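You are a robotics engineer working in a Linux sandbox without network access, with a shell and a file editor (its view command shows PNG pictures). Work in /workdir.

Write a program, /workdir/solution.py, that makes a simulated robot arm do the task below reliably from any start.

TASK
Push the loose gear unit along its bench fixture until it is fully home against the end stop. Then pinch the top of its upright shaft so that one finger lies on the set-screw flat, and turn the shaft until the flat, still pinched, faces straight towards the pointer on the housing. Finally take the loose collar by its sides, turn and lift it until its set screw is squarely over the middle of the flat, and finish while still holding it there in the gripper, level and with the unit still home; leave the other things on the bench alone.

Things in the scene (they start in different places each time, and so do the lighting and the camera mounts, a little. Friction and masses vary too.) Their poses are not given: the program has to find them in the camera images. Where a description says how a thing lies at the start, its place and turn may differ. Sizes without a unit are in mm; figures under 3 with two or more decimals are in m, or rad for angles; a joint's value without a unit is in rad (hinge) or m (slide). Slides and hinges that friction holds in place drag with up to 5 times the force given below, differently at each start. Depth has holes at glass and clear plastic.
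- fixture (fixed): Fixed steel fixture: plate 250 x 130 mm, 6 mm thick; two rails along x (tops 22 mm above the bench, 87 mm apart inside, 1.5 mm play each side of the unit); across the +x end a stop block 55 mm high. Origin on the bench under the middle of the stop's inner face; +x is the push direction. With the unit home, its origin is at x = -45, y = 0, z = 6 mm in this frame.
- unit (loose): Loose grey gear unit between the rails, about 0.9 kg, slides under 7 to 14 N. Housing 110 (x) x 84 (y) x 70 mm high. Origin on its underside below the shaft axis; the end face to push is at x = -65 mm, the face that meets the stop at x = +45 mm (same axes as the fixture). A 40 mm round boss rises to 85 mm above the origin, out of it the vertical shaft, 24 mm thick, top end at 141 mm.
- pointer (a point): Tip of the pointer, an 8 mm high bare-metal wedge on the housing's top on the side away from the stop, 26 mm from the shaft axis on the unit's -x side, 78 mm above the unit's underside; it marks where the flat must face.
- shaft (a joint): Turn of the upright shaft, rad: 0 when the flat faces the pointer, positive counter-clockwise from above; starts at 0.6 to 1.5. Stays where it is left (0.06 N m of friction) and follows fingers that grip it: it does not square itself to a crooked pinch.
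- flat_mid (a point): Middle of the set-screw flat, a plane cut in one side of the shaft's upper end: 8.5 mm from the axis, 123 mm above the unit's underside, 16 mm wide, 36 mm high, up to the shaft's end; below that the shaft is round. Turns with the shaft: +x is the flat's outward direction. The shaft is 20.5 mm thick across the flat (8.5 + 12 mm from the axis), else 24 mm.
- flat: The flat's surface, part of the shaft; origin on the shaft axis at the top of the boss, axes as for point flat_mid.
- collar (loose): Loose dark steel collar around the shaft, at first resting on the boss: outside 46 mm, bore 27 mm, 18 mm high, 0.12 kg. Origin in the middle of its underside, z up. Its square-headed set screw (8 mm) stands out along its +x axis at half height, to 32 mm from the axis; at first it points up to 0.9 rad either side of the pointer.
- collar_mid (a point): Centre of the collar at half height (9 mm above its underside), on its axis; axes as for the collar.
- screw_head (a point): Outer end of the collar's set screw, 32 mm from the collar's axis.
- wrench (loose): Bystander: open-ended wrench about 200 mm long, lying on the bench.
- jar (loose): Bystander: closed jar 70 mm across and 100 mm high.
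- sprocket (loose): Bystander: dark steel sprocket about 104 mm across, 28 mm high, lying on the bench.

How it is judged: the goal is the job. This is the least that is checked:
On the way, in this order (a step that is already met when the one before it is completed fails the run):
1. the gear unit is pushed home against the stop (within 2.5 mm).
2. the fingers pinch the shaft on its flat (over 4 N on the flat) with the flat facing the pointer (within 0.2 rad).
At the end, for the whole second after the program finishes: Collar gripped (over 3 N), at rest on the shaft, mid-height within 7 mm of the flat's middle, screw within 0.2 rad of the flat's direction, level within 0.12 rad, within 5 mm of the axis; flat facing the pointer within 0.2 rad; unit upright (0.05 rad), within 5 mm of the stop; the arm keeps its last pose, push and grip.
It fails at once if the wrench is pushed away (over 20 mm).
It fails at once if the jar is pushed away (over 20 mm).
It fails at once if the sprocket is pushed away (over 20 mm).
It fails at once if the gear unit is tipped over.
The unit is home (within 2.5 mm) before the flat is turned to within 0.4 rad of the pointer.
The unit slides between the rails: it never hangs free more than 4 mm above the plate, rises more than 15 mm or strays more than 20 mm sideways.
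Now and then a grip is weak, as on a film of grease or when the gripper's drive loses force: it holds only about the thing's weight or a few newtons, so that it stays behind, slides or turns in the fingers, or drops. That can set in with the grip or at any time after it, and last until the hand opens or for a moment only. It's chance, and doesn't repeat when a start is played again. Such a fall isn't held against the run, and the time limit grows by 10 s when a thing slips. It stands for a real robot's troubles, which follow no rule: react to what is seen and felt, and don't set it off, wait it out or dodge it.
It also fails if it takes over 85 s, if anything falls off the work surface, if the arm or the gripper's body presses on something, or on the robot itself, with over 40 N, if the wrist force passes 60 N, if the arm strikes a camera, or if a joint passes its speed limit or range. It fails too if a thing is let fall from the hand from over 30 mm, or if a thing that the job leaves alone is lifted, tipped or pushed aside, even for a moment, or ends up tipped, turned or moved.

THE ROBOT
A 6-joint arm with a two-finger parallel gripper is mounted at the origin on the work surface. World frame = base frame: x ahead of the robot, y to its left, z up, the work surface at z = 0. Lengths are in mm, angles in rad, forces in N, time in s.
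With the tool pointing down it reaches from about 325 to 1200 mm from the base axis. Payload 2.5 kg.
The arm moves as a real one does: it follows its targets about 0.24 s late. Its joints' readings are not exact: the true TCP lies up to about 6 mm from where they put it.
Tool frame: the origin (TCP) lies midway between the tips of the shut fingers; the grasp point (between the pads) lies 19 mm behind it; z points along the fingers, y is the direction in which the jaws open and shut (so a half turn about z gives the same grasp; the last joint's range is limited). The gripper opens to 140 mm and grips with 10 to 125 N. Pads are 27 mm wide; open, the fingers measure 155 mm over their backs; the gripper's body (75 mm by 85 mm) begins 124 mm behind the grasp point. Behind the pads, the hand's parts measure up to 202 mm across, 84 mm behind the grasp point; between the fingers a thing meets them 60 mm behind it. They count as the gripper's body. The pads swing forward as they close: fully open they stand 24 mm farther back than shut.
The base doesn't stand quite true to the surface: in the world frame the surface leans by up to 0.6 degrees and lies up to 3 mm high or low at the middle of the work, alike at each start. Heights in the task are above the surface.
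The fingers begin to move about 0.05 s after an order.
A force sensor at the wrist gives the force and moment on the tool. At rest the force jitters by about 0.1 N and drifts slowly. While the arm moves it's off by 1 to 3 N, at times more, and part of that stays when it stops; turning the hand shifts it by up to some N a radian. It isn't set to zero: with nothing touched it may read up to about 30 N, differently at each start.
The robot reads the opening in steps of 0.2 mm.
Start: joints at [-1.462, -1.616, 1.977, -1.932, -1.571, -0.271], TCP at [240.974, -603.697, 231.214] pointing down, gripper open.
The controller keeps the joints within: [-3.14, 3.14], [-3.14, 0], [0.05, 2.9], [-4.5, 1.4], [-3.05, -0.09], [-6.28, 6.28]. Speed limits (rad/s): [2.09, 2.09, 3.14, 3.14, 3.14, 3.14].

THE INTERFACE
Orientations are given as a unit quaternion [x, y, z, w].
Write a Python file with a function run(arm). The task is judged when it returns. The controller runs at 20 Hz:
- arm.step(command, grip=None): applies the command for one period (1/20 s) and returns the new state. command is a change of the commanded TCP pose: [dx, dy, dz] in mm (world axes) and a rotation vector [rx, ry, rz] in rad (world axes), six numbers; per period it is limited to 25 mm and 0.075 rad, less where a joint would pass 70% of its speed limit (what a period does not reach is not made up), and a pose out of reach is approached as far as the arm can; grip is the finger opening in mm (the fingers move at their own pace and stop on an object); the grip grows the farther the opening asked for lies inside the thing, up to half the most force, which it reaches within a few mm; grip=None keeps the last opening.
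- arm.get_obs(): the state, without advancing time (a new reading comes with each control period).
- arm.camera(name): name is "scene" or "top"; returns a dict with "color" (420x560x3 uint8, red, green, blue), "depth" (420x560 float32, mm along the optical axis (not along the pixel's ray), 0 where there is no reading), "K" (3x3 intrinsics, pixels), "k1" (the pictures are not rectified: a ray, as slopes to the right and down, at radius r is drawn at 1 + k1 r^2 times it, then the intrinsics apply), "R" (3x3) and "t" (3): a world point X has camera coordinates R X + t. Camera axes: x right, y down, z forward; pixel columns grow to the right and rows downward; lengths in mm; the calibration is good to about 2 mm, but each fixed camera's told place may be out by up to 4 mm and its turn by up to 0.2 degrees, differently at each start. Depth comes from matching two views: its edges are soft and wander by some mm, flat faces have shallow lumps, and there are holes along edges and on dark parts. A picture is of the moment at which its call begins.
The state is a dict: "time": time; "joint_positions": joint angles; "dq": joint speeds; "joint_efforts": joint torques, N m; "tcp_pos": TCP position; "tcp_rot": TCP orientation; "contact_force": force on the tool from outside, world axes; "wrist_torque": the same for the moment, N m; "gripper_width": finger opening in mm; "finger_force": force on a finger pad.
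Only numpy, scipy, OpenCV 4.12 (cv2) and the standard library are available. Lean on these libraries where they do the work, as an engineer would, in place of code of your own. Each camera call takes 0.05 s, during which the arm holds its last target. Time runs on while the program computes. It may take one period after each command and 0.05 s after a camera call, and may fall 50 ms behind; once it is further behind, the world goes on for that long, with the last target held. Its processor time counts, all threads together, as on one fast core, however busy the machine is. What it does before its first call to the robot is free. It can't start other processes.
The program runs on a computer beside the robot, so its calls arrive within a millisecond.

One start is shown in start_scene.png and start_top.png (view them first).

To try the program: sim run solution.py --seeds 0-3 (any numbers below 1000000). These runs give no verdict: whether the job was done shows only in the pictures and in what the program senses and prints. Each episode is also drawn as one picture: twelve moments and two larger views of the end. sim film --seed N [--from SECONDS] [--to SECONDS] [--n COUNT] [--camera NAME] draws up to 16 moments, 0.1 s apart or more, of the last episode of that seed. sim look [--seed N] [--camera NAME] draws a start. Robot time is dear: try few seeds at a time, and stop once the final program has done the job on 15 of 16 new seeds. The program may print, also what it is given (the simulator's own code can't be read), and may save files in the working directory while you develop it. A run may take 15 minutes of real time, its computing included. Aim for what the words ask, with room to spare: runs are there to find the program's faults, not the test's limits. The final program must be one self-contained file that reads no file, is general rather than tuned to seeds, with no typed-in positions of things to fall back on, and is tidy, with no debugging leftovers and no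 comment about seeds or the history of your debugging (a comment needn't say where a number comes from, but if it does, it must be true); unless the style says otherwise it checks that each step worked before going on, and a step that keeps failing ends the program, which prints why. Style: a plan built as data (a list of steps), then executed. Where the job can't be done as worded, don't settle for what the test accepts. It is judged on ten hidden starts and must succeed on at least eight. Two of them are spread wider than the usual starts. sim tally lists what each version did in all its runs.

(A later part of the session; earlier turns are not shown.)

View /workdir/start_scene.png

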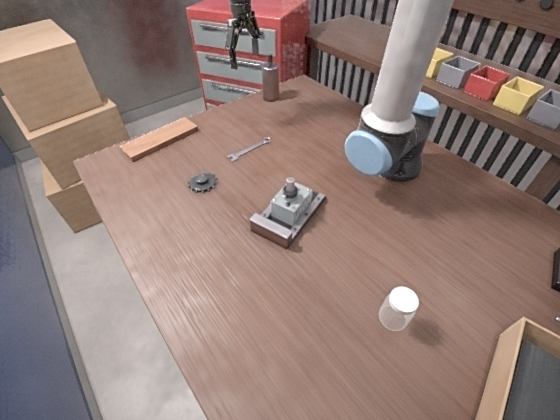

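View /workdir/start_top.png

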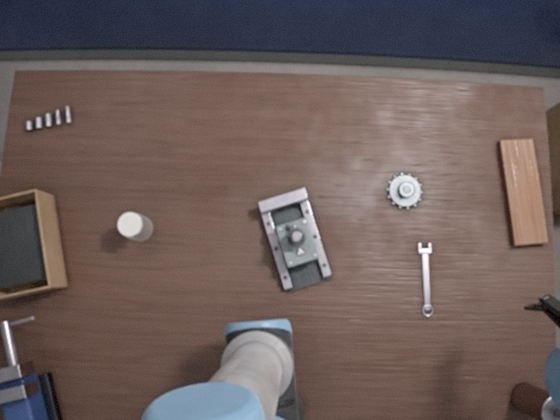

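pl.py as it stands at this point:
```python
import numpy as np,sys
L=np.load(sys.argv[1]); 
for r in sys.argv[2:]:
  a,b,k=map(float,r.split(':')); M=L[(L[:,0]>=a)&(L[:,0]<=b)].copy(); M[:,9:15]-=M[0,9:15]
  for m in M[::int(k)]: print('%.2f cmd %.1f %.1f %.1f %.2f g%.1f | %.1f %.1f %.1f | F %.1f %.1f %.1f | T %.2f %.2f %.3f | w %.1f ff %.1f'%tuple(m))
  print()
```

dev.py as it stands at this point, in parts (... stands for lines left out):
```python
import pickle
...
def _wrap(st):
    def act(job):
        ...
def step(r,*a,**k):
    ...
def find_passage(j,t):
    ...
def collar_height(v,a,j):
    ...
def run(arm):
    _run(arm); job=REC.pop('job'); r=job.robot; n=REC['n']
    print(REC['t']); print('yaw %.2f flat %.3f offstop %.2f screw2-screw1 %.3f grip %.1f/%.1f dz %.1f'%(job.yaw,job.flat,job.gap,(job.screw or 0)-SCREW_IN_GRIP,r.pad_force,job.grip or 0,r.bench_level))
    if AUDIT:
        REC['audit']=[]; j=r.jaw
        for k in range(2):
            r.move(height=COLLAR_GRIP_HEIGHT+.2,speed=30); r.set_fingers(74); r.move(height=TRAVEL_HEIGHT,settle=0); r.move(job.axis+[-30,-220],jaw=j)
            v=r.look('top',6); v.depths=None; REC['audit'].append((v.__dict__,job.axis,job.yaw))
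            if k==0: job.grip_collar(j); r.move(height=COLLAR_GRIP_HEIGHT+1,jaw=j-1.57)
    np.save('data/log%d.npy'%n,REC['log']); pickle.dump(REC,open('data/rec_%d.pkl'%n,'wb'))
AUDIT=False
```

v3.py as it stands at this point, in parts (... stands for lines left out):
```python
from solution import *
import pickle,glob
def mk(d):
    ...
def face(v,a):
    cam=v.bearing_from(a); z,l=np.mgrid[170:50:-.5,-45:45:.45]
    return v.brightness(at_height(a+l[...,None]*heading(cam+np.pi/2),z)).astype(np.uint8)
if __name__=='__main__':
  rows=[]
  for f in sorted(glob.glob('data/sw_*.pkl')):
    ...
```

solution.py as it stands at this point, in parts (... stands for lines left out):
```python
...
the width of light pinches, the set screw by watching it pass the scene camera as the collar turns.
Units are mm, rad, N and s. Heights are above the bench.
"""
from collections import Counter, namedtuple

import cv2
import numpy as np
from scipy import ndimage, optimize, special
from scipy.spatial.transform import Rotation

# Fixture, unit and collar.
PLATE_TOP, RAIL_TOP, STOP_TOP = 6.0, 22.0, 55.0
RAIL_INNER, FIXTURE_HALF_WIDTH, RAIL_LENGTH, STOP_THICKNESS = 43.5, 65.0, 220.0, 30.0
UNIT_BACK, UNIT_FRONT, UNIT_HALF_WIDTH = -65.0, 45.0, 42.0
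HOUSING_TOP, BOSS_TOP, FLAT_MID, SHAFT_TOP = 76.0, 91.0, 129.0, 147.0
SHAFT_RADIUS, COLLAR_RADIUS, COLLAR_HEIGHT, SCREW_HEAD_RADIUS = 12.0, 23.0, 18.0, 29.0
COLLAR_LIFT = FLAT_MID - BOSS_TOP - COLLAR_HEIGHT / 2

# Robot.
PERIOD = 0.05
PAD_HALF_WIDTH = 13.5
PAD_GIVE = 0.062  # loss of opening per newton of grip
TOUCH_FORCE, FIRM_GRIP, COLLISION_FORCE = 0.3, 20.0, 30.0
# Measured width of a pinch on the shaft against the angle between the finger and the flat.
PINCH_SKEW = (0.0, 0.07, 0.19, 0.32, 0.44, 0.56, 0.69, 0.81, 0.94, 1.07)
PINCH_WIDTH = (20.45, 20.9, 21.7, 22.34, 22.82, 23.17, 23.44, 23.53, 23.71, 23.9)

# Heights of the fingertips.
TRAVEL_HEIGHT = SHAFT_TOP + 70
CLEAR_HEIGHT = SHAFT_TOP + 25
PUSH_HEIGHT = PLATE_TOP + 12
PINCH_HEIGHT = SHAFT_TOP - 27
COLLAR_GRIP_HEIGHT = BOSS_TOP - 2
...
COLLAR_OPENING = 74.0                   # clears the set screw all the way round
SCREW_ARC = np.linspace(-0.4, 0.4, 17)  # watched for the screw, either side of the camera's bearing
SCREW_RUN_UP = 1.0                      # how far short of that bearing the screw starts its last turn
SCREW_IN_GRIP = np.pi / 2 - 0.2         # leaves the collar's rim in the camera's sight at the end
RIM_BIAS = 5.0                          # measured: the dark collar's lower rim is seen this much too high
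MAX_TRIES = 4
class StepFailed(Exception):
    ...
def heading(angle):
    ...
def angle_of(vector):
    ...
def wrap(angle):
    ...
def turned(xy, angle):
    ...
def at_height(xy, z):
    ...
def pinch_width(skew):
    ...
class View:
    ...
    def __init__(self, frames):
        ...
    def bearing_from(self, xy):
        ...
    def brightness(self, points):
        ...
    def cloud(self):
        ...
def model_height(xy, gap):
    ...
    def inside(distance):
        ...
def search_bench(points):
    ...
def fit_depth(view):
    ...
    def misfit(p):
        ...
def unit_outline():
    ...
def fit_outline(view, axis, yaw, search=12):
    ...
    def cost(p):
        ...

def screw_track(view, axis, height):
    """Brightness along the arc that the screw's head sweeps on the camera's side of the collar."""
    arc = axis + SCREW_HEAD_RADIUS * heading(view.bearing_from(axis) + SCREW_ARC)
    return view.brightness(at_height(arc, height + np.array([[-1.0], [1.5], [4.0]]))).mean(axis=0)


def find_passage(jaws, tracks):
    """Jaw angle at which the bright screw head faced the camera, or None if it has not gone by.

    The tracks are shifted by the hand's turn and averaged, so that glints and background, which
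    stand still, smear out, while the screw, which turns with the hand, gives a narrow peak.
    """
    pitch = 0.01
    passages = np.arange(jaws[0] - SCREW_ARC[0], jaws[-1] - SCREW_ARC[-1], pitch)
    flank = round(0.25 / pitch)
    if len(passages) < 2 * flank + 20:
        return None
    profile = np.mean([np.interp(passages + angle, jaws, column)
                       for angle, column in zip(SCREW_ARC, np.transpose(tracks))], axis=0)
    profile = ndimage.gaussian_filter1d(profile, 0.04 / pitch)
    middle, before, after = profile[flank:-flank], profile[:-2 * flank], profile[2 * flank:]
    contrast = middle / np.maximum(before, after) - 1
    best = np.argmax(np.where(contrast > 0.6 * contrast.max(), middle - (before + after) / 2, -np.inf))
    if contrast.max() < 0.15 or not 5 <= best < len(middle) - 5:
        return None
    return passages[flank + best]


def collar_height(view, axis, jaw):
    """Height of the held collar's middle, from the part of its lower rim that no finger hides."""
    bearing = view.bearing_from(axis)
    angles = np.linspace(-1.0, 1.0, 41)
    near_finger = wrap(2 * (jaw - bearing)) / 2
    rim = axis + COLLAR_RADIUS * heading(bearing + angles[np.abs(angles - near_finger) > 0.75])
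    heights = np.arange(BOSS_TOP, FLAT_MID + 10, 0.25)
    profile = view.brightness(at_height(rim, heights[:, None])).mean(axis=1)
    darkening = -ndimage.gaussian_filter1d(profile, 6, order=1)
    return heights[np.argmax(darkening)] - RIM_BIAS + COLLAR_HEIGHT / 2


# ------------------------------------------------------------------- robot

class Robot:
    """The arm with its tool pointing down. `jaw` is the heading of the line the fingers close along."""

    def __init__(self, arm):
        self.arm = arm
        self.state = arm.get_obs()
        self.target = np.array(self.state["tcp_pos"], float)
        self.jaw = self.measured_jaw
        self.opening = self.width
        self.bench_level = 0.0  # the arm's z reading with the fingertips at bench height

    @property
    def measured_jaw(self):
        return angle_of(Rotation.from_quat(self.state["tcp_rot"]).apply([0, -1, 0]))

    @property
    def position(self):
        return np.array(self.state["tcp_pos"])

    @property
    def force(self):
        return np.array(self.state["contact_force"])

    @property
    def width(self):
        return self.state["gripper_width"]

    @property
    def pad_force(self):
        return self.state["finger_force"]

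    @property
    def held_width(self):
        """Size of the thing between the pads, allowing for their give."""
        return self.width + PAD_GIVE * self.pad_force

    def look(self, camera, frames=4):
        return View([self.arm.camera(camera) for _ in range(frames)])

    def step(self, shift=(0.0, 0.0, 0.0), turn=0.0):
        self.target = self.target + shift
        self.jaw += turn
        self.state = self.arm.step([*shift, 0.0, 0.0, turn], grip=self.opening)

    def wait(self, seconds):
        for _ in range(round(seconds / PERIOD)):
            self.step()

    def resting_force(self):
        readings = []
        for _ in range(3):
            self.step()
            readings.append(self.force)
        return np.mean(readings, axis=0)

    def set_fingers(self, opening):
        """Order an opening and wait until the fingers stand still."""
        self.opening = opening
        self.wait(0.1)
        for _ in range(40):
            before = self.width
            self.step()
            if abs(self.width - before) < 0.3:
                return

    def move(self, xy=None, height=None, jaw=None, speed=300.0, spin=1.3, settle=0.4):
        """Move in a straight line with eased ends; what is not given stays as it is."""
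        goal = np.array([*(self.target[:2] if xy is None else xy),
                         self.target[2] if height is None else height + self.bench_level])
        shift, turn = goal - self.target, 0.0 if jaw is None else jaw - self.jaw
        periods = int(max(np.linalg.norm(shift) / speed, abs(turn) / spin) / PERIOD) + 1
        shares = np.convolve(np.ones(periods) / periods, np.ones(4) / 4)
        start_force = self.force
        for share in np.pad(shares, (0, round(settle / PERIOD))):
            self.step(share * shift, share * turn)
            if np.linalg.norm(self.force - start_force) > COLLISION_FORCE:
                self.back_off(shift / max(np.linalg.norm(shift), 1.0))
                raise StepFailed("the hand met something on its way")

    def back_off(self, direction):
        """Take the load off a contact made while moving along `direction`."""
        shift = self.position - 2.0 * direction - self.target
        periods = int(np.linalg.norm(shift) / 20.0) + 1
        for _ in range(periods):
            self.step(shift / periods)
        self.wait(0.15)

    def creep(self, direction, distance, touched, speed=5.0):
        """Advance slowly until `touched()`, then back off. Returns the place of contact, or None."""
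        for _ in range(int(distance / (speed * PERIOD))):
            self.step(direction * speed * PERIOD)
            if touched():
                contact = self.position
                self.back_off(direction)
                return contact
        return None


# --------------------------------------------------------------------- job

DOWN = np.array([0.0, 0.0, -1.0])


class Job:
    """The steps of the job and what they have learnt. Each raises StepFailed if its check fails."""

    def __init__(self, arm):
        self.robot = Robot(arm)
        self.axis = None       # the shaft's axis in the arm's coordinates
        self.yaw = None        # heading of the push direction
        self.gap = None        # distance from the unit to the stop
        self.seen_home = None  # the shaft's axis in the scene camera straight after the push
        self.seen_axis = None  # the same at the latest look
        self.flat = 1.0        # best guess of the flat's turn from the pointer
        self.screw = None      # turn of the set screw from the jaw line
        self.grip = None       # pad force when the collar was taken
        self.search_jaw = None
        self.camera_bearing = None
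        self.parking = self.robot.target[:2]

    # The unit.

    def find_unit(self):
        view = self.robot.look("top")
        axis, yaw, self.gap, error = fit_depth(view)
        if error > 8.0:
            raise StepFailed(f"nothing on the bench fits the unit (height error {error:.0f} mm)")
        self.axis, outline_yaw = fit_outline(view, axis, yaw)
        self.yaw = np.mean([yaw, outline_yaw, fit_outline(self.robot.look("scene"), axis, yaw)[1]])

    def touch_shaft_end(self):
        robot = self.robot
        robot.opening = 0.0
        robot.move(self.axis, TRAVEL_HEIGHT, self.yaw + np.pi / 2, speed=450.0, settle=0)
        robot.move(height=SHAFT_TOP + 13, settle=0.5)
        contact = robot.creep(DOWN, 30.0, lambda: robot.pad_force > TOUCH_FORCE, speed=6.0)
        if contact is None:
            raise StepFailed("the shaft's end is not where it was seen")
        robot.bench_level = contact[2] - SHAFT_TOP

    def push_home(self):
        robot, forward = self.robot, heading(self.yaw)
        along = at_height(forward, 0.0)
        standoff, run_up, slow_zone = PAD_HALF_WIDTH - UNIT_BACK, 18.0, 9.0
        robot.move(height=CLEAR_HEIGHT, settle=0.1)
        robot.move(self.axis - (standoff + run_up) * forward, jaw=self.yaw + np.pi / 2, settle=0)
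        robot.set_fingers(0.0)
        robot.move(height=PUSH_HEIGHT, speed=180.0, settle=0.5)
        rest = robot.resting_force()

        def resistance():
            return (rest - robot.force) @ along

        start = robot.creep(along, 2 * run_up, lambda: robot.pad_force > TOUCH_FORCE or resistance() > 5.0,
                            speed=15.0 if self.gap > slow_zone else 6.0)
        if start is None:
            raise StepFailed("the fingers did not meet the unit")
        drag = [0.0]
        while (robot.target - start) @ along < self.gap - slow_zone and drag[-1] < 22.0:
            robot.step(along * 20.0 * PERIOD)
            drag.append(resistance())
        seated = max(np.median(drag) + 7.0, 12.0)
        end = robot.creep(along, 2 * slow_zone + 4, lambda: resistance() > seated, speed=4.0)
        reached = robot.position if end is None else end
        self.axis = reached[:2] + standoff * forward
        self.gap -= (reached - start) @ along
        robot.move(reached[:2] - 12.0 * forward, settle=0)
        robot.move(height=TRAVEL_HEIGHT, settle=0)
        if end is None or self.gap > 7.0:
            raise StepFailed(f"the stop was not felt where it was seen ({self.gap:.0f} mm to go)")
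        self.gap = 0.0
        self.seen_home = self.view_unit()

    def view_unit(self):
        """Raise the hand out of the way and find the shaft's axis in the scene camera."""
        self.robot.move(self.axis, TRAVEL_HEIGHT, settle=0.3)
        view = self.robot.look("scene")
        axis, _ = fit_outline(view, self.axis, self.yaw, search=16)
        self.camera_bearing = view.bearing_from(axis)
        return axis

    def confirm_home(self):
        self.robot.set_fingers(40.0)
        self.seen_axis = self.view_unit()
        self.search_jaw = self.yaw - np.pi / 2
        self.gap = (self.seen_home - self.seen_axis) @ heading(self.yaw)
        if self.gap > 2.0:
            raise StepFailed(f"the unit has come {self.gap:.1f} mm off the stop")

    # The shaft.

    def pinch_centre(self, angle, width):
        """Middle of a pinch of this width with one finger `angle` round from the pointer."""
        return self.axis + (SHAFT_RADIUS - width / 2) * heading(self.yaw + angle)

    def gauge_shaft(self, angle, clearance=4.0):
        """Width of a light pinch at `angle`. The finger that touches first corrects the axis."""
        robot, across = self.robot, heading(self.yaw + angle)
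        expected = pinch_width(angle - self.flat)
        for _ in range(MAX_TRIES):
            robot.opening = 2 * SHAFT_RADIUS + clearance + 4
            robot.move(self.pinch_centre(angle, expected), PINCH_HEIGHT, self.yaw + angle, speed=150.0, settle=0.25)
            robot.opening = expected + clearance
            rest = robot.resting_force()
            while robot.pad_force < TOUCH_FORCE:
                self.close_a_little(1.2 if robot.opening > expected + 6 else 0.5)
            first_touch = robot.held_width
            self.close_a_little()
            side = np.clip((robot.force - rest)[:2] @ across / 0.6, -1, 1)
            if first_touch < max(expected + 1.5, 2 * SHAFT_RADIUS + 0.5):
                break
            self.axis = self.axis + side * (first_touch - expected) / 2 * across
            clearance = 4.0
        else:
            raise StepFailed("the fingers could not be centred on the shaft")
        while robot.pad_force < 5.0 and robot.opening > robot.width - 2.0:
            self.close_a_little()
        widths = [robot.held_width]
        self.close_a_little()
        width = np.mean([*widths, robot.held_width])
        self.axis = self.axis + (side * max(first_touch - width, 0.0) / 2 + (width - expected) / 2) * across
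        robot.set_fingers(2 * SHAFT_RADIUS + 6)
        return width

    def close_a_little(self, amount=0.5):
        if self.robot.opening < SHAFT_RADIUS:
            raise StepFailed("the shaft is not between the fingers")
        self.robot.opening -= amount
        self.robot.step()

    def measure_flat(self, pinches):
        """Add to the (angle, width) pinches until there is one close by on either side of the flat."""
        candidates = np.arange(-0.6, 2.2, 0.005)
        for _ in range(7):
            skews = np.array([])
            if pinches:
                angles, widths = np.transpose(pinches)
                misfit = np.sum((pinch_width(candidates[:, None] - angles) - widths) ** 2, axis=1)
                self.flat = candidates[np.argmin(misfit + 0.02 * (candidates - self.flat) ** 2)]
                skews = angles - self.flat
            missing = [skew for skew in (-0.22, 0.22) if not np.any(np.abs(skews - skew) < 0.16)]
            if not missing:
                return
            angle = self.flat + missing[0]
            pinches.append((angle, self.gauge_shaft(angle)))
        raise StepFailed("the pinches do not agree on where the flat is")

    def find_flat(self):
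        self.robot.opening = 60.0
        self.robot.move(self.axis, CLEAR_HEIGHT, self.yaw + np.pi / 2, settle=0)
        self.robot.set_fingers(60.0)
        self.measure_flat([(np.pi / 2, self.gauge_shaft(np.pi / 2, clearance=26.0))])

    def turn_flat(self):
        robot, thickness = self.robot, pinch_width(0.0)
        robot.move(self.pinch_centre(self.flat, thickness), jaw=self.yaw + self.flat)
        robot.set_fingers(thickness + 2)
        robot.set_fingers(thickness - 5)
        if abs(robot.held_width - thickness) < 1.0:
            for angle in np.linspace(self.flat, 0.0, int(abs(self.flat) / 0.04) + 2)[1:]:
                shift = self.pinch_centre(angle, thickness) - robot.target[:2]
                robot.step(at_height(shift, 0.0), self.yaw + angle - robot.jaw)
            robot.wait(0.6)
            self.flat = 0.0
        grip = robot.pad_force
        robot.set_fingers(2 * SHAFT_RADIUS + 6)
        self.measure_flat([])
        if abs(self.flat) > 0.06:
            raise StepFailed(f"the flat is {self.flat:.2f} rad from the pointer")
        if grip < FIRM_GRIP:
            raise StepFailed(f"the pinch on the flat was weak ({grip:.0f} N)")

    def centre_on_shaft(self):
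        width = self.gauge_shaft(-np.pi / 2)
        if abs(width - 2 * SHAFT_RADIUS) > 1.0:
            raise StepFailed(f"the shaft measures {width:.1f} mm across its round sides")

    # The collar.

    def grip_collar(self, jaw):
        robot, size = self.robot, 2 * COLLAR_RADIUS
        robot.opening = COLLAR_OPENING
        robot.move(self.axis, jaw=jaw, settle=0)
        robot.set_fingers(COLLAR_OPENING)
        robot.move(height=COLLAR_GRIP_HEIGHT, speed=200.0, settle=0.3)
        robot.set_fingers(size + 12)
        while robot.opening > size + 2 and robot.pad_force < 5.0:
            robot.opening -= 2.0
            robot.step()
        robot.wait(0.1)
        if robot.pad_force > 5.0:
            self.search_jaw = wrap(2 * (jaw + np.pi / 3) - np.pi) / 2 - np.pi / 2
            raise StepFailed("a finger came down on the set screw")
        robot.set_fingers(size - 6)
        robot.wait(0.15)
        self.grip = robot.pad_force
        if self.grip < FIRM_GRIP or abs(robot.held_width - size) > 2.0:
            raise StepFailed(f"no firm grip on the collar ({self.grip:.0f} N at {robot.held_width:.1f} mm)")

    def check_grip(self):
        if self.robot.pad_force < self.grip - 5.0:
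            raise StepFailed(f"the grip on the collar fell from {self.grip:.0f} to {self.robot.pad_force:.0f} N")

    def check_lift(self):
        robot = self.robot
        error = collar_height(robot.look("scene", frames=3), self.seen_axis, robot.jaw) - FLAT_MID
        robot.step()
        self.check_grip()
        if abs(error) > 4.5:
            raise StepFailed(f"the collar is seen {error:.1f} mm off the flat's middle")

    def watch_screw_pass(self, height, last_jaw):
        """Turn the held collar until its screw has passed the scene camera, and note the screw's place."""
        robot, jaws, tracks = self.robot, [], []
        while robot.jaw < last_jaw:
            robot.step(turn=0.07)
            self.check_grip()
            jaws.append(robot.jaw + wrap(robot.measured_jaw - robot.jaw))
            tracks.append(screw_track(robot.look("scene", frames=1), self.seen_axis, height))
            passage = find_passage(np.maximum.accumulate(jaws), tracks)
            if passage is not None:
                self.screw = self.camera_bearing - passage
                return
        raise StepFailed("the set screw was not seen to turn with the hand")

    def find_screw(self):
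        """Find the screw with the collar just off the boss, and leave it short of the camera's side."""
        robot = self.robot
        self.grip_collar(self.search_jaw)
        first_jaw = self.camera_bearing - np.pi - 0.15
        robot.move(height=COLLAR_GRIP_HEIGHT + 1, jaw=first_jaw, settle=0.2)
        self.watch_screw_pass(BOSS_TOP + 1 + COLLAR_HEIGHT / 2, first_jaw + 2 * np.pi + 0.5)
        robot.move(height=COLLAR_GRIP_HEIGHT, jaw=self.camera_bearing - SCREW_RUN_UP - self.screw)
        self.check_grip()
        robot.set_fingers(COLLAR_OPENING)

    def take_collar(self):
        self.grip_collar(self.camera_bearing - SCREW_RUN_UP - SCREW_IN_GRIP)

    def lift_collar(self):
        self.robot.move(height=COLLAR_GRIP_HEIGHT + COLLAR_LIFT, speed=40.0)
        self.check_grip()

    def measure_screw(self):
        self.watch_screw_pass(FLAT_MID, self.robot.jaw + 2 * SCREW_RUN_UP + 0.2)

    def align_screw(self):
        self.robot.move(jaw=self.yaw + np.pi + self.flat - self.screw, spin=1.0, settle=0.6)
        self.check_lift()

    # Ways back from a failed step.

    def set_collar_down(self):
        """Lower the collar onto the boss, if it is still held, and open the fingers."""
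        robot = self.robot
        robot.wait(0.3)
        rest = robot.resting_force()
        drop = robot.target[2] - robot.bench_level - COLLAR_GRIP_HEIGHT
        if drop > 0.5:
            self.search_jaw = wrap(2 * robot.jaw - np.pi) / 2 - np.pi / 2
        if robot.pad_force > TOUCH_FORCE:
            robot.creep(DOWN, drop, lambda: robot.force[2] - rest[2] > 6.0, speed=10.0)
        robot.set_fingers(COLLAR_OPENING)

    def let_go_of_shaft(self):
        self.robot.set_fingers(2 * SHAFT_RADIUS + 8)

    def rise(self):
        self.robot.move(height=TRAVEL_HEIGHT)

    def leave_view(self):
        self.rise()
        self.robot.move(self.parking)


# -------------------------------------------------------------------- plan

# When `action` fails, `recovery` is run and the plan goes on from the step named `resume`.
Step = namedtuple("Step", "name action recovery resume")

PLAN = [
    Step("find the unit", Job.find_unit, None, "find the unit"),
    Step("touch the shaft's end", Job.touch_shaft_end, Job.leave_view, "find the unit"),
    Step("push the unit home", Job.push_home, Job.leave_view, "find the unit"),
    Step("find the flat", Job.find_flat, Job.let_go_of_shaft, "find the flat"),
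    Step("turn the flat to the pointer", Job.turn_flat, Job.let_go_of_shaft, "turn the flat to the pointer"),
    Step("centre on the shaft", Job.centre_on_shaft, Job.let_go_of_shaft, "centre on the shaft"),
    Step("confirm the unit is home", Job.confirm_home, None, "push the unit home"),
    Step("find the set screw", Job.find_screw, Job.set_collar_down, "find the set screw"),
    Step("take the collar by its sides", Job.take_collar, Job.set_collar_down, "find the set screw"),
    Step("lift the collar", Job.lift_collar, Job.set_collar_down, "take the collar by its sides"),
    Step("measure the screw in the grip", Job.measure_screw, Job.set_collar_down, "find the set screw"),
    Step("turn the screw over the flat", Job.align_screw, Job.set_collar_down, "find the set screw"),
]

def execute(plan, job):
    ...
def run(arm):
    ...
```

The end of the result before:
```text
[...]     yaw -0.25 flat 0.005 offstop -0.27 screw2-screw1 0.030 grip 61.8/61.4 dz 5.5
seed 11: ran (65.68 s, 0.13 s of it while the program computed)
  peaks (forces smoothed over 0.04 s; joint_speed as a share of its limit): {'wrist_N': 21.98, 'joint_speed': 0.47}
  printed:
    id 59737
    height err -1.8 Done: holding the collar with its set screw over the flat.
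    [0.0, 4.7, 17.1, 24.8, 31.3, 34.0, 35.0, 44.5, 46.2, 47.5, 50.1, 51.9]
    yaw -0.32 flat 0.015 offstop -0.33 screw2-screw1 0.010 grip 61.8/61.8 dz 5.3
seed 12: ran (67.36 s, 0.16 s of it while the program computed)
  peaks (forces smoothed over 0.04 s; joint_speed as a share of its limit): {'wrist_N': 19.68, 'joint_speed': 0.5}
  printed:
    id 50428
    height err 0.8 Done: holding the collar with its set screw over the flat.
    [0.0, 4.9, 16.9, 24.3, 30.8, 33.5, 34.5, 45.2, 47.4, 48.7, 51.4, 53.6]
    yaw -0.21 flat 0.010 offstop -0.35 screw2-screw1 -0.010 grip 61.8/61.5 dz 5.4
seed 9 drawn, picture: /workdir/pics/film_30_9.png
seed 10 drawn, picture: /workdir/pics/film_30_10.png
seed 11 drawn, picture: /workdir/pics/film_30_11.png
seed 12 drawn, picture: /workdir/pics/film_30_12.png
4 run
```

```bash
cd /workdir; cat > v4.py <<'E'
from v3 import *
import sys
np.set_printoptions(linewidth=200)
rows=[]
for n in sys.argv[1:]:
    R=pickle.load(open(f'data/rec_{n}.pkl','rb')); T=[]
    for d,a,j in R['fin']:
        v=mk(d); T.append(face(v,a))
        b=v.bearing_from(a); an=np.linspace(-1,1,41); nf=wrap(2*(j-b))/2
        print(n,nf,v.brightness(at_height(a+23*heading(b+an[abs(an-nf)>.75]),np.arange(91,139,2)[:,None])).mean(1).round())
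    for j,t,p in R['sweeps']:
        T.append(cv2.resize(np.array(t).astype(np.uint8),(100,240),interpolation=0))
        ps=np.arange(j[0]+.4,j[-1]-.4,.01); im=np.full((240,200),255,np.uint8)
        if len(ps)>51:
            pr=ndimage.gaussian_filter1d(np.mean([np.interp(ps+a,j,c) for a,c in zip(SCREW_ARC,np.transpose(t))],0),4)
            cv2.polylines(im,[np.c_[np.linspace(0,199,len(ps)),240-pr].astype(np.int32)],False,0); 
            if p is not None: x=int((p-ps[0])/(ps[-1]-ps[0])*199); im[:,x]=128
            print('  sweep',round(j[0],2),round(j[-1],2),p,'contrast %.2f'%(pr[25:-25]/np.maximum(pr[:-50],pr[50:])-1).max())
        T.append(im)
    if 'audit' in R:
        ims=[]
        for d,a,y in R['audit']:
            v=mk(d)
            if not ims: a0,y0=fit_outline(v,a,y)
            g=np.moveaxis(np.mgrid[40:-56:-.4,40:-40:-.4],0,-1); ims.append(v.brightness(at_height(a0+turned(g,y0),103.)))
        for im in (ims[0],128+3*(ims[0]-ims[1])):
            im=im.clip(0,255).astype(np.uint8)[:240]; im[::4,100]=0
            for s in(-.2,.2):
                for r in range(50,90,4): im[int(100+r*np.cos(s)),int(100+r*np.sin(s))]=0
            T.append(im)
    rows.append(np.hstack(T))
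W=max(r.shape[1] for r in rows); cv2.imwrite('a.png',np.vstack([np.pad(r,((0,4),(0,W-r.shape[1]))) for r in rows]))
E
python3 v4.py 61889 54716 59737 50428; python3 pl.py data/log61889.npy 43:83:8 | sed 's/| [^F|]*| F/| F/'
```

View /workdir/a.png

```text
61889 0.8102145129763696 [133. 138. 146. 164. 184. 196. 204. 203. 196. 181. 161. 146. 144. 141. 139. 135. 123. 108.  92.  77.  71.  68.  69.  73.]
  sweep -2.1 0.34 -0.4121485698527343 contrast 1.09
  sweep -1.22 0.49 -0.21845493790327108 contrast 0.71
  sweep -2.1 1.39 0.6587688216233674 contrast 0.20
  sweep -1.22 0.84 None contrast 0.01
54716 0.5477259394940974 [135. 138. 143. 148. 152. 155. 154. 151. 148. 147. 147. 150. 154. 158. 157. 150. 135. 116.  98.  87.  82.  81.  81.  81.]
  sweep -2.31 -0.49 -1.2079254086510391 contrast 0.65
  sweep -1.42 0.29 -0.4505982256146688 contrast 0.55
59737 0.3014000569368054 [106. 111. 116. 123. 129. 135. 140. 145. 149. 152. 155. 158. 158. 153. 145. 129. 109.  88.  71.  61.  57.  57.  59.  61.]
  sweep -2.11 0.55 -0.20074020001002668 contrast 1.25
  sweep -1.22 0.49 -0.22846428719825596 contrast 1.14
50428 0.7608942284616291 [148. 153. 162. 177. 194. 208. 217. 218. 215. 211. 206. 203. 199. 193. 186. 173. 156. 131. 103.  81.  67.  61.  63.  72.]
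  sweep -2.44 0.85 0.12446757960596866 contrast 1.07
  sweep -1.55 0.16 -0.541456840077122 contrast 0.80
43.00 cmd 664.3 -70.0 94.4 -1.22 g74.0 | F 0.0 0.0 0.0 | T 0.00 0.00 0.000 | w 74.0 ff 0.0
43.40 cmd 664.3 -70.0 94.4 -1.22 g58.0 | F 0.3 -0.1 -0.5 | T 0.00 -0.00 0.021 | w 74.0 ff 0.0
43.80 cmd 664.3 -70.0 94.4 -1.22 g48.0 | F 0.4 -0.0 -0.7 | T -0.01 0.01 0.001 | w 50.0 ff 0.0
44.20 cmd 664.3 -70.0 94.4 -1.22 g40.0 | F 0.2 -0.2 5.4 | T 0.09 0.18 0.028 | w 42.5 ff 61.7
44.60 cmd 664.3 -70.0 107.0 -1.22 g40.0 | F 0.3 -0.3 -2.0 | T -0.00 -0.00 -0.005 | w 42.5 ff 61.8
45.00 cmd 664.3 -70.0 122.0 -1.22 g40.0 | F 0.1 -0.7 -1.6 | T -0.01 -0.00 0.017 | w 42.5 ff 61.8
45.40 cmd 664.3 -70.0 123.4 -1.22 g40.0 | F 0.2 -0.2 -1.6 | T 0.00 0.00 0.009 | w 42.5 ff 61.8
46.05 cmd 664.3 -70.0 123.4 -0.80 g40.0 | F 0.5 -0.5 -2.2 | T -0.06 0.02 0.043 | w 42.5 ff 61.8
46.85 cmd 664.3 -70.0 123.4 -0.24 g40.0 | F 0.4 -0.2 -2.8 | T -0.18 0.01 0.147 | w 42.5 ff 61.8
47.65 cmd 664.3 -70.0 123.4 0.32 g40.0 | F -0.6 0.2 -1.1 | T -0.30 -0.10 0.269 | w 42.5 ff 61.8
48.35 cmd 664.3 -70.0 123.4 0.75 g40.0 | F 0.3 -0.0 -2.0 | T -0.33 -0.21 0.343 | w 42.5 ff 61.8
48.75 cmd 664.3 -70.0 123.4 1.14 g40.0 | F 0.0 -0.1 -2.1 | T -0.31 -0.27 0.374 | w 42.5 ff 61.8
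49.15 cmd 664.3 -70.0 123.4 1.54 g40.0 | F 0.3 0.6 -2.0 | T -0.29 -0.36 0.388 | w 42.5 ff 61.8
49.55 cmd 664.3 -70.0 123.4 1.93 g40.0 | F -0.3 0.7 -1.9 | T -0.23 -0.42 0.375 | w 42.5 ff 61.8
49.95 cmd 664.3 -70.0 123.4 1.96 g40.0 | F 0.1 -0.1 -1.9 | T -0.17 -0.46 0.348 | w 42.5 ff 61.8
50.50 cmd 664.3 -70.0 123.4 1.96 g40.0 | F 0.1 0.3 -1.7 | T -0.18 -0.46 0.342 | w 42.5 ff 61.8
50.90 cmd 664.3 -70.0 123.4 1.96 g40.0 | F -0.1 0.5 -1.7 | T -0.17 -0.44 0.329 | w 42.5 ff 61.8
51.30 cmd 664.3 -70.0 119.4 1.96 g40.0 | F 0.4 0.3 -1.8 | T -0.17 -0.44 0.346 | w 42.5 ff 61.8
51.70 cmd 664.3 -70.0 115.4 1.96 g40.0 | F 0.5 0.2 -1.4 | T -0.16 -0.46 0.357 | w 42.5 ff 61.8
52.10 cmd 664.3 -70.0 111.4 1.96 g40.0 | F 0.2 0.3 -1.7 | T -0.16 -0.44 0.337 | w 42.5 ff 61.8
52.50 cmd 664.3 -70.0 107.4 1.96 g40.0 | F 0.2 0.5 -2.1 | T -0.16 -0.46 0.332 | w 42.5 ff 61.8
52.90 cmd 664.3 -70.0 103.4 1.96 g40.0 | F -0.0 0.5 -2.0 | T -0.17 -0.45 0.332 | w 42.5 ff 61.8
53.30 cmd 664.3 -70.0 99.4 1.96 g40.0 | F 0.4 0.2 -2.5 | T -0.17 -0.48 0.339 | w 42.5 ff 61.8
53.70 cmd 664.3 -70.0 95.4 1.96 g40.0 | F 0.3 0.2 -2.5 | T -0.18 -0.45 0.341 | w 42.5 ff 61.8
54.10 cmd 664.3 -70.0 94.4 1.96 g74.0 | F 0.2 0.5 -0.1 | T -0.16 -0.46 0.337 | w 74.0 ff 0.0
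54.50 cmd 664.3 -70.0 94.4 1.55 g74.0 | F 0.8 0.0 -0.2 | T -0.20 -0.44 0.372 | w 74.0 ff 0.0
54.90 cmd 664.3 -70.0 94.4 1.03 g74.0 | F 1.0 -0.2 0.4 | T -0.28 -0.36 0.384 | w 74.0 ff 0.0
55.30 cmd 664.3 -70.0 94.4 0.52 g74.0 | F 1.8 0.7 -0.5 | T -0.31 -0.26 0.358 | w 74.0 ff 0.0
55.70 cmd 664.3 -70.0 94.4 0.01 g74.0 | F -0.1 1.9 0.6 | T -0.29 -0.12 0.282 | w 74.0 ff 0.0
56.10 cmd 664.3 -70.0 94.4 -0.51 g74.0 | F 1.1 -0.1 -0.5 | T -0.22 -0.02 0.175 | w 74.0 ff 0.0
56.50 cmd 664.3 -70.0 94.4 -1.02 g74.0 | F 0.3 -0.6 -0.6 | T -0.10 0.01 0.080 | w 74.0 ff 0.0
56.90 cmd 664.3 -70.0 94.4 -1.18 g74.0 | F 0.3 0.0 -0.4 | T -0.01 0.01 -0.000 | w 74.0 ff 0.0
57.30 cmd 664.3 -70.0 94.4 -1.18 g74.0 | F 0.1 -0.2 0.1 | T 0.00 -0.01 0.007 | w 74.0 ff 0.0
57.70 cmd 664.3 -70.0 94.4 -1.18 g52.0 | F -0.0 -0.4 0.1 | T -0.02 0.01 0.007 | w 54.0 ff 0.0
58.10 cmd 664.3 -70.0 94.4 -1.18 g40.0 | F 0.1 0.0 6.3 | T 0.21 0.19 0.010 | w 42.7 ff 61.7
58.50 cmd 664.3 -70.0 94.7 -1.47 g40.0 | F -0.1 0.1 5.2 | T 0.03 0.04 0.030 | w 42.7 ff 61.6
58.90 cmd 664.3 -70.0 95.2 -1.98 g40.0 | F 0.7 -0.4 0.5 | T 0.12 -0.19 -0.025 | w 42.5 ff 61.6
59.30 cmd 664.3 -70.0 95.4 -2.14 g40.0 | F -0.2 -0.2 -2.1 | T 0.15 -0.15 -0.032 | w 42.5 ff 61.8
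60.05 cmd 664.3 -70.0 95.4 -1.58 g40.0 | F -0.2 1.6 -1.9 | T 0.11 -0.07 -0.032 | w 42.5 ff 61.8
60.85 cmd 664.3 -70.0 95.4 -1.02 g40.0 | F -0.1 0.3 -1.9 | T 0.01 -0.00 0.001 | w 42.5 ff 61.8
61.65 cmd 664.3 -70.0 95.4 -0.46 g40.0 | F -0.3 -0.3 -1.2 | T -0.14 0.01 0.089 | w 42.5 ff 61.8
62.45 cmd 664.3 -70.0 95.4 0.10 g40.0 | F 1.1 -0.5 -1.3 | T -0.25 -0.05 0.205 | w 42.5 ff 61.8
63.25 cmd 664.3 -70.0 95.4 0.66 g40.0 | F -0.5 0.1 -1.8 | T -0.32 -0.17 0.335 | w 42.5 ff 61.8
64.05 cmd 664.3 -70.0 95.4 1.22 g40.0 | F 0.0 1.1 -1.3 | T -0.30 -0.26 0.382 | w 42.5 ff 61.8
64.75 cmd 664.3 -70.0 95.4 1.47 g40.0 | F 0.1 0.3 -0.4 | T -0.25 -0.35 0.386 | w 42.5 ff 61.8
65.15 cmd 664.3 -70.0 95.1 0.97 g40.0 | F 0.1 -0.5 0.1 | T -0.39 -0.44 0.390 | w 42.5 ff 61.8
65.55 cmd 664.3 -70.0 94.8 0.46 g40.0 | F 0.4 -0.2 1.2 | T -0.57 -0.36 0.373 | w 42.5 ff 62.0
65.95 cmd 664.3 -70.0 94.6 -0.05 g40.0 | F 0.5 -0.5 3.7 | T -0.67 -0.14 0.296 | w 42.5 ff 62.1
66.35 cmd 664.3 -70.0 94.4 -0.34 g40.0 | F -1.1 -1.8 6.2 | T -0.64 0.16 0.207 | w 42.5 ff 62.3
66.75 cmd 664.3 -70.0 94.4 -0.34 g74.0 | F 0.3 -0.2 -0.6 | T -0.19 0.00 0.153 | w 52.4 ff 0.0
67.15 cmd 664.3 -70.0 94.4 -0.50 g74.0 | F 0.4 -0.7 -0.8 | T -0.21 0.00 0.165 | w 74.0 ff 0.0
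67.55 cmd 664.3 -70.0 94.4 -1.00 g74.0 | F 0.5 -0.1 0.7 | T -0.11 0.02 0.086 | w 74.0 ff 0.0
67.95 cmd 664.3 -70.0 94.4 -1.22 g74.0 | F 0.3 -0.3 -0.4 | T -0.01 0.02 0.005 | w 74.0 ff 0.0
68.35 cmd 664.3 -70.0 94.4 -1.22 g74.0 | F 0.4 -0.1 -0.3 | T 0.01 0.01 0.006 | w 74.0 ff 0.0
68.75 cmd 664.3 -70.0 94.4 -1.22 g54.0 | F 0.3 -0.3 -0.3 | T 0.00 0.01 -0.008 | w 56.0 ff 0.0
69.15 cmd 664.3 -70.0 94.4 -1.22 g40.0 | F 0.2 0.2 5.3 | T 0.07 0.02 0.025 | w 42.1 ff 55.0
69.55 cmd 664.3 -70.0 101.2 -1.22 g40.0 | F 0.1 -0.4 -2.0 | T 0.01 0.03 0.024 | w 42.1 ff 54.8
69.95 cmd 664.3 -70.0 116.6 -1.22 g40.0 | F -0.2 -0.7 -2.1 | T 0.02 0.00 0.018 | w 42.1 ff 54.8
70.35 cmd 664.3 -70.0 123.4 -1.22 g40.0 | F 0.4 -0.2 -2.2 | T -0.00 0.00 0.016 | w 42.1 ff 54.8
70.85 cmd 664.3 -70.0 123.4 -1.01 g40.0 | F -0.3 0.0 -2.4 | T -0.01 0.02 0.011 | w 42.1 ff 54.8
71.65 cmd 664.3 -70.0 123.4 -0.45 g40.0 | F 0.2 0.7 -2.7 | T -0.15 0.05 0.109 | w 42.1 ff 54.7
72.45 cmd 664.3 -70.0 123.4 0.11 g40.0 | F 0.5 -0.4 -2.0 | T -0.26 -0.04 0.208 | w 42.1 ff 54.7
73.25 cmd 664.3 -70.0 123.4 0.67 g40.0 | F -0.3 -0.3 -2.0 | T -0.34 -0.17 0.329 | w 42.1 ff 54.7
73.95 cmd 664.3 -70.0 123.4 1.02 g40.0 | F 0.2 0.6 -2.1 | T -0.32 -0.28 0.371 | w 42.1 ff 54.7
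74.35 cmd 664.3 -70.0 122.4 1.02 g40.0 | F 0.7 -0.1 -2.1 | T -0.32 -0.28 0.370 | w 42.1 ff 54.7
74.75 cmd 664.3 -70.0 118.4 1.02 g40.0 | F 0.1 0.2 -1.7 | T -0.31 -0.29 0.364 | w 42.1 ff 54.7
75.15 cmd 664.3 -70.0 114.4 1.02 g40.0 | F 0.3 -0.1 -1.9 | T -0.32 -0.28 0.366 | w 42.1 ff 54.7
75.55 cmd 664.3 -70.0 110.4 1.02 g40.0 | F 0.3 0.0 -1.6 | T -0.32 -0.32 0.370 | w 42.1 ff 54.7
75.95 cmd 664.3 -70.0 106.4 1.02 g40.0 | F 0.3 0.3 -1.7 | T -0.32 -0.29 0.368 | w 42.1 ff 54.7
76.35 cmd 664.3 -70.0 102.4 1.02 g40.0 | F -0.0 0.5 -1.7 | T -0.32 -0.29 0.380 | w 42.1 ff 54.7
76.75 cmd 664.3 -70.0 98.4 1.02 g40.0 | F 0.1 0.6 -1.9 | T -0.33 -0.28 0.381 | w 42.1 ff 54.7
77.15 cmd 664.3 -70.0 94.4 1.02 g40.0 | F 0.4 0.1 -1.2 | T -0.32 -0.30 0.378 | w 42.1 ff 54.7
77.55 cmd 664.3 -70.0 94.4 0.97 g74.0 | F 0.3 0.9 -0.1 | T -0.32 -0.29 0.372 | w 74.0 ff 0.0
77.95 cmd 664.3 -70.0 94.4 0.48 g74.0 | F -0.3 1.0 -0.0 | T -0.32 -0.22 0.334 | w 74.0 ff 0.0
78.35 cmd 664.3 -70.0 94.4 -0.04 g74.0 | F 0.7 0.8 1.0 | T -0.29 -0.12 0.275 | w 74.0 ff 0.0
78.75 cmd 664.3 -70.0 94.4 -0.55 g74.0 | F 0.8 -1.1 -1.1 | T -0.22 -0.03 0.179 | w 74.0 ff 0.0
79.15 cmd 664.3 -70.0 94.4 -1.06 g74.0 | F -0.2 0.4 -0.8 | T -0.11 0.01 0.073 | w 74.0 ff 0.0
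79.55 cmd 664.3 -70.0 94.4 -1.58 g74.0 | F -0.3 -0.2 0.2 | T 0.01 0.00 -0.005 | w 74.0 ff 0.0
79.95 cmd 664.3 -70.0 94.4 -2.07 g74.0 | F -0.4 0.7 0.1 | T 0.11 -0.09 -0.039 | w 74.0 ff 0.0
80.35 cmd 664.3 -70.0 94.4 -2.12 g74.0 | F -0.3 -0.3 -0.3 | T 0.14 -0.16 -0.018 | w 74.0 ff 0.0
80.75 cmd 664.3 -70.0 94.4 -2.12 g58.0 | F -0.3 0.1 0.1 | T 0.14 -0.16 -0.034 | w 74.0 ff 0.0
81.15 cmd 664.3 -70.0 94.4 -2.12 g48.0 | F -0.3 0.4 0.2 | T 0.13 -0.15 -0.027 | w 50.0 ff 0.0
81.55 cmd 664.3 -70.0 94.4 -2.12 g40.0 | F 0.1 0.5 5.0 | T 0.13 -0.17 -0.009 | w 42.1 ff 54.8
81.95 cmd 664.3 -70.0 95.4 -2.14 g40.0 | F -0.4 0.2 -0.6 | T 0.10 -0.16 -0.010 | w 44.5 ff 4.9
82.35 cmd 664.3 -70.0 95.4 -2.07 g40.0 | F -0.5 0.4 -0.6 | T 0.15 -0.04 -0.029 | w 44.5 ff 4.9
82.75 cmd 664.3 -70.0 94.4 -2.07 g74.0 | F -1.0 0.1 -0.3 | T 0.14 -0.14 -0.023 | w 73.8 ff 0.0
```

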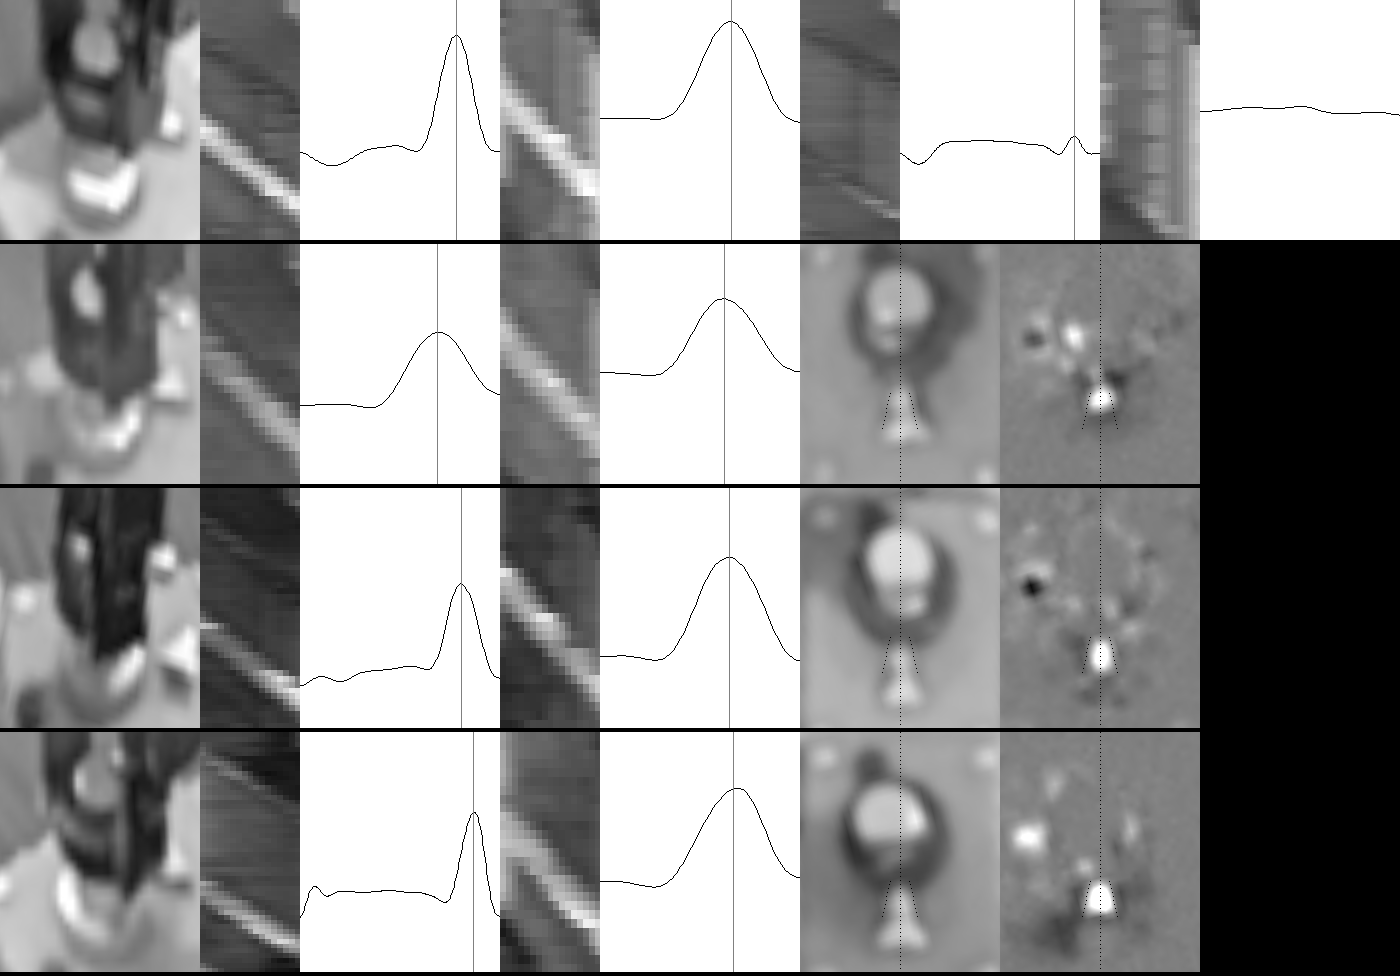

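```bash
cd /workdir; python3 - <<'E'
s=open('solution.py').read()
def rep(a,b):
    global s
    assert s.count(a)==1,(a,s.count(a)); s=s.replace(a,b)
def between(a,b,new):
    global s
    i=s.index(a); j=s.index(b,i); s=s[:i]+new+s[j:]
rep("ndimage, optimize, special","ndimage, optimize, signal, special")
rep("0.3, 20.0, 30.0","0.3, 40.0, 30.0")
rep("UNIT_BACK, 18.0, 9.0","UNIT_BACK, 16.0, 9.0")
between("def find_passage","# ------------------------------------------------------------------- robot",'''def find_passage(jaws, tracks):
    """Jaw angle at which the bright screw head faced the camera, or None if it has not gone by.

    Jaw angles count from the camera's bearing. The tracks are shifted by the hand's turn and
    averaged: glints and background stand still and smear out, while the screw gives a narrow peak.
    """
    pitch = 0.01
    passages = np.arange(jaws[0] - SCREW_ARC[0], jaws[-1] - SCREW_ARC[-1], pitch)
    if len(passages) == 0:
        return None
    profile = np.mean([np.interp(passages + angle, jaws, column)
                       for angle, column in zip(SCREW_ARC, np.transpose(tracks))], axis=0)
    profile = ndimage.gaussian_filter1d(profile, 0.04 / pitch)
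    peaks, found = signal.find_peaks(profile, prominence=12.0, wlen=round(0.6 / pitch))
    for peak, prominence in zip(peaks, found["prominences"]):
        between_fingers = abs(np.sin(passages[peak])) > np.sin(0.6)
        if between_fingers and prominence > 0.22 * profile[peak]:
            return passages[peak]
    return None


def collar_height(view, axis, jaw):
    """Height of the held collar's middle, from the part of its lower rim that no finger hides."""
    bearing = view.bearing_from(axis)
    angles = np.linspace(-1.0, 1.0, 41)
    near_finger = wrap(2 * (jaw - bearing)) / 2
    rim = axis + COLLAR_RADIUS * heading(bearing + angles[np.abs(angles - near_finger) > 0.75])
    heights = np.arange(BOSS_TOP, FLAT_MID + 10, 0.1)
    profile = view.brightness(at_height(rim, heights[:, None] - COLLAR_HEIGHT / 2 + RIM_BIAS)).mean(axis=1)
    darkening = -ndimage.gaussian_filter1d(profile, 18, order=1)
    # Glints on the boss make edges too, but lower down.
    edges, _ = signal.find_peaks(darkening, height=0.45 * np.max(darkening / profile) * profile)
    if len(edges) == 0:
        raise StepFailed("the collar's rim cannot be seen")
    return heights[edges[-1]]


''')
rep('''        self.jaw = self.measured_jaw
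''','''        self.jaw = 0.0
        self.jaw = self.measured_jaw
        self.least_pad_force = 0.0  # since it was last set
''')
rep('''        return angle_of(Rotation.from_quat(self.state["tcp_rot"]).apply([0, -1, 0]))''','''        return self.jaw + wrap(jaw_heading(self.state) - self.jaw)''')
rep('''        self.jaw = 0.0
        self.jaw = self.measured_jaw
''','''        self.jaw = jaw_heading(self.state)
''')
rep('''class Robot:''','''def jaw_heading(state):
    return angle_of(Rotation.from_quat(state["tcp_rot"]).apply([0, -1, 0]))


class Robot:''')
rep('''grip=self.opening)
''','''grip=self.opening)
        self.least_pad_force = min(self.least_pad_force, self.pad_force)
''')
rep("spin=1.3, settle=0.4):","spin=1.3, settle=0.4, check=None):")
rep('''what is not given stays as it is."""''','''what is not given stays. `check` runs each period."""''')
rep('''            self.step(share * shift, share * turn)
''','''            self.step(share * shift, share * turn)
            if check:
                check()
''')
between("        self.axis = None ","\n    # The unit.",'''        self.parking = self.robot.target[:2]  # where the hand is out of the cameras' way
        self.axis = None            # the shaft's axis in the arm's coordinates
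        self.yaw = None             # heading of the push direction
        self.gap = None             # distance from the unit to the stop
        self.seen_home = None       # the shaft's axis in the scene camera straight after the push
        self.seen_axis = None       # the same at the latest look
        self.camera_bearing = None  # heading from the shaft to the scene camera
        self.flat = 1.0             # best estimate of the flat's turn from the pointer
        self.screw_heading = None   # best estimate of where the set screw points
        self.screw_seen = False     # whether that estimate rests on a sighting
        self.screw_in_grip = None   # turn of the set screw from the jaw line
        self.grip = None            # pad force when the collar was taken
''')
rep("self.search_jaw = self.yaw - np.pi / 2","self.screw_heading = self.yaw")
between("    # The collar.","    def let_go_of_shaft",'''    # The collar.

    def grip_collar(self, screw_in_grip):
        """Grip the collar on the boss so that the screw should stand this far round from a finger."""
        robot, size = self.robot, 2 * COLLAR_RADIUS
        self.screw_in_grip = screw_in_grip
        jaw = self.camera_bearing + wrap(self.screw_heading - self.camera_bearing) - screw_in_grip
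        robot.opening = COLLAR_OPENING
        robot.move(self.axis, COLLAR_GRIP_HEIGHT, jaw, speed=200.0)
        robot.set_fingers(size + 12)
        while robot.opening > size + 2 and robot.pad_force < 5.0:
            self.close_a_little(2.0)
        robot.wait(0.1)
        if robot.pad_force > 5.0:
            self.screw_heading, self.screw_seen = jaw, False
            raise StepFailed("a finger closed on the set screw")
        robot.set_fingers(size - 6)
        robot.wait(0.15)
        self.grip = robot.least_pad_force = robot.pad_force
        if self.grip < FIRM_GRIP or abs(robot.held_width - size) > 2.0:
            raise StepFailed(f"no firm grip on the collar ({self.grip:.0f} N at {robot.held_width:.1f} mm)")

    def follow_grip(self):
        """Check that the grip has held, and keep track of the screw while it does."""
        robot = self.robot
        if robot.least_pad_force < self.grip - 5.0:
            raise StepFailed(f"the grip on the collar fell from {self.grip:.0f} to {robot.least_pad_force:.0f} N")
        self.screw_heading = robot.measured_jaw + self.screw_in_grip

    def watch_screw_pass(self, height, longest_turn):
        """Turn the held collar until its screw has passed the scene camera, and note the screw's place."""
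        robot, jaws, tracks = self.robot, [], []
        last_jaw = robot.jaw + longest_turn
        while robot.jaw < last_jaw:
            robot.step(turn=0.07)
            self.follow_grip()
            jaws.append(robot.measured_jaw - self.camera_bearing)
            tracks.append(screw_track(robot.look("scene", frames=1), self.seen_axis, height))
            passage = find_passage(np.maximum.accumulate(jaws), tracks)
            if passage is not None:
                self.screw_in_grip, self.screw_seen = -passage, True
                self.follow_grip()
                return
        self.screw_heading, self.screw_seen = robot.jaw + np.pi / 2, False
        raise StepFailed("the set screw was not seen to turn with the hand")

    def find_screw(self):
        """Unless it is known, find the screw by turning the collar just off the boss; then let go."""
        if self.screw_seen:
            return
        robot = self.robot
        self.grip_collar(np.pi / 2)
        robot.move(height=COLLAR_GRIP_HEIGHT + 1, settle=0)
        robot.move(jaw=self.camera_bearing - np.pi - 0.15, settle=0.2, check=self.follow_grip)
        self.watch_screw_pass(BOSS_TOP + 1 + COLLAR_HEIGHT / 2, 2 * np.pi + 0.5)
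        robot.move(height=COLLAR_GRIP_HEIGHT, settle=0.2, check=self.follow_grip)
        robot.set_fingers(COLLAR_OPENING)

    def take_collar(self):
        self.grip_collar(SCREW_IN_GRIP)

    def lift_collar(self):
        jaw = self.camera_bearing - SCREW_RUN_UP - self.screw_in_grip
        self.robot.move(height=COLLAR_GRIP_HEIGHT + COLLAR_LIFT, jaw=jaw, speed=40.0, settle=0.3,
                        check=self.follow_grip)

    def measure_screw(self):
        self.watch_screw_pass(FLAT_MID, 2 * SCREW_RUN_UP + 0.4)

    def align_screw(self):
        jaw = self.yaw + np.pi + self.flat - self.screw_in_grip
        self.robot.move(jaw=jaw, spin=1.0, settle=0.6, check=self.follow_grip)

    def confirm_collar(self):
        """Check in the picture that the collar is at the flat's middle and is not creeping down."""
        robot, errors = self.robot, []
        for pause in (0.3, PERIOD):
            errors.append(collar_height(robot.look("scene"), self.seen_axis, robot.jaw) - FLAT_MID)
            robot.wait(pause)
        self.follow_grip()
        if errors[1] < -4.0 or errors[1] < errors[0] - 1.0:
            raise StepFailed(f"the collar has slid in the fingers (seen {-errors[1]:.1f} mm low)")

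    # Ways back from a failed step.

    def set_collar_down(self):
        """Lower the collar onto the boss, if it is still held, and open the fingers."""
        robot = self.robot
        robot.wait(0.2)
        rest = robot.resting_force()
        drop = robot.target[2] - robot.bench_level - COLLAR_GRIP_HEIGHT
        robot.creep(DOWN, drop, lambda: robot.pad_force < TOUCH_FORCE or robot.force[2] - rest[2] > 6.0, speed=10.0)
        robot.set_fingers(COLLAR_OPENING)

''')
rep('Job.set_collar_down, "take the collar by its sides")','Job.set_collar_down, "find the set screw")')
rep('''Job.align_screw, Job.set_collar_down, "find the set screw"),
''','''Job.align_screw, Job.set_collar_down, "find the set screw"),
    Step("confirm the collar is in place", Job.confirm_collar, Job.set_collar_down, "find the set screw"),
''')
open('solution.py','w').write(s)
s=open('dev.py').read()
rep("job.screw or 0","job.screw_in_grip or 0")
rep("AUDIT=False",'''AUDIT=False
_cr=Robot.creep
def creep(r,d,*a,**k):
    c=_cr(r,d,*a,**k)
    if abs(d[2])<.1 and c is not None:
        if 'c0' in REC: print('gap err %.1f'%(REC['job'].gap-(c-REC.pop('c0'))@d))
        else: REC['c0']=c
    return c
Robot.creep=creep''')
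open('dev.py','w').write(s)
E
python3 - <<'E'
from v3 import *
for f in sorted(glob.glob('data/sw_*.pkl')):
    a,yaw,sw,fin=pickle.load(open(f,'rb')); b=mk(sw[0][1]).bearing_from(a)
    print(np.round([collar_height(mk(d),a,j)-FLAT_MID for j,d in fin+sw[::3]],1), find_passage(np.unwrap([j for j,d in sw])-b,[screw_track(mk(d),a,FLAT_MID) for j,d in sw]))
for f in sorted(glob.glob('data/rec_*.pkl')):
    R=pickle.load(open(f,'rb')); d,a,j=R['fin'][0]; b=mk(d).bearing_from(a)
    print(round(collar_height(mk(d),a,j)-FLAT_MID,1),[(find_passage(j-b,t),p and round(p-b,2)) for j,t,p in R['sweeps']])
E
```

```text
[-0.2 -5.7  5.9  0.1  0.6 -0.3 -0.3 -0.3 -0.2 -0.2 -0.3 -0.  -0.2  1.
  1.6  4.2  5.4] None
[-0.1 -5.  -9.9  1.8  2.   1.9  0.9  0.2 -0.2 -0.6 -0.   1.5  1.8  1.3
 -0.3 -0.5 -0. ] -1.1427010708875152
[ 1.6 -4.2 -9.2  0.1 -0.3 -0.  -0.2 -0.2 -0.5 -1.7 -0.3 -0.3 -0.   0.5
  0.1  5.4  6.7] -1.2035789002452297
0.6 [(np.float64(-0.6845277371564409), np.float64(-0.69)), (np.float64(-1.3404521568395318), np.float64(-1.36))]
-0.5 [(np.float64(-2.1579202022200015), np.float64(-2.16)), (np.float64(-1.410593019183616), np.float64(-1.4))]
-1.7 [(np.float64(-1.362684677880997), np.float64(-1.35)), (np.float64(-1.3804087650691927), np.float64(-1.38))]
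0.6 [(np.float64(-1.5642852396611384), np.float64(-1.56)), (np.float64(-1.370591607711647), np.float64(-1.37)), (None, np.float64(-0.49)), (None, None)]
```

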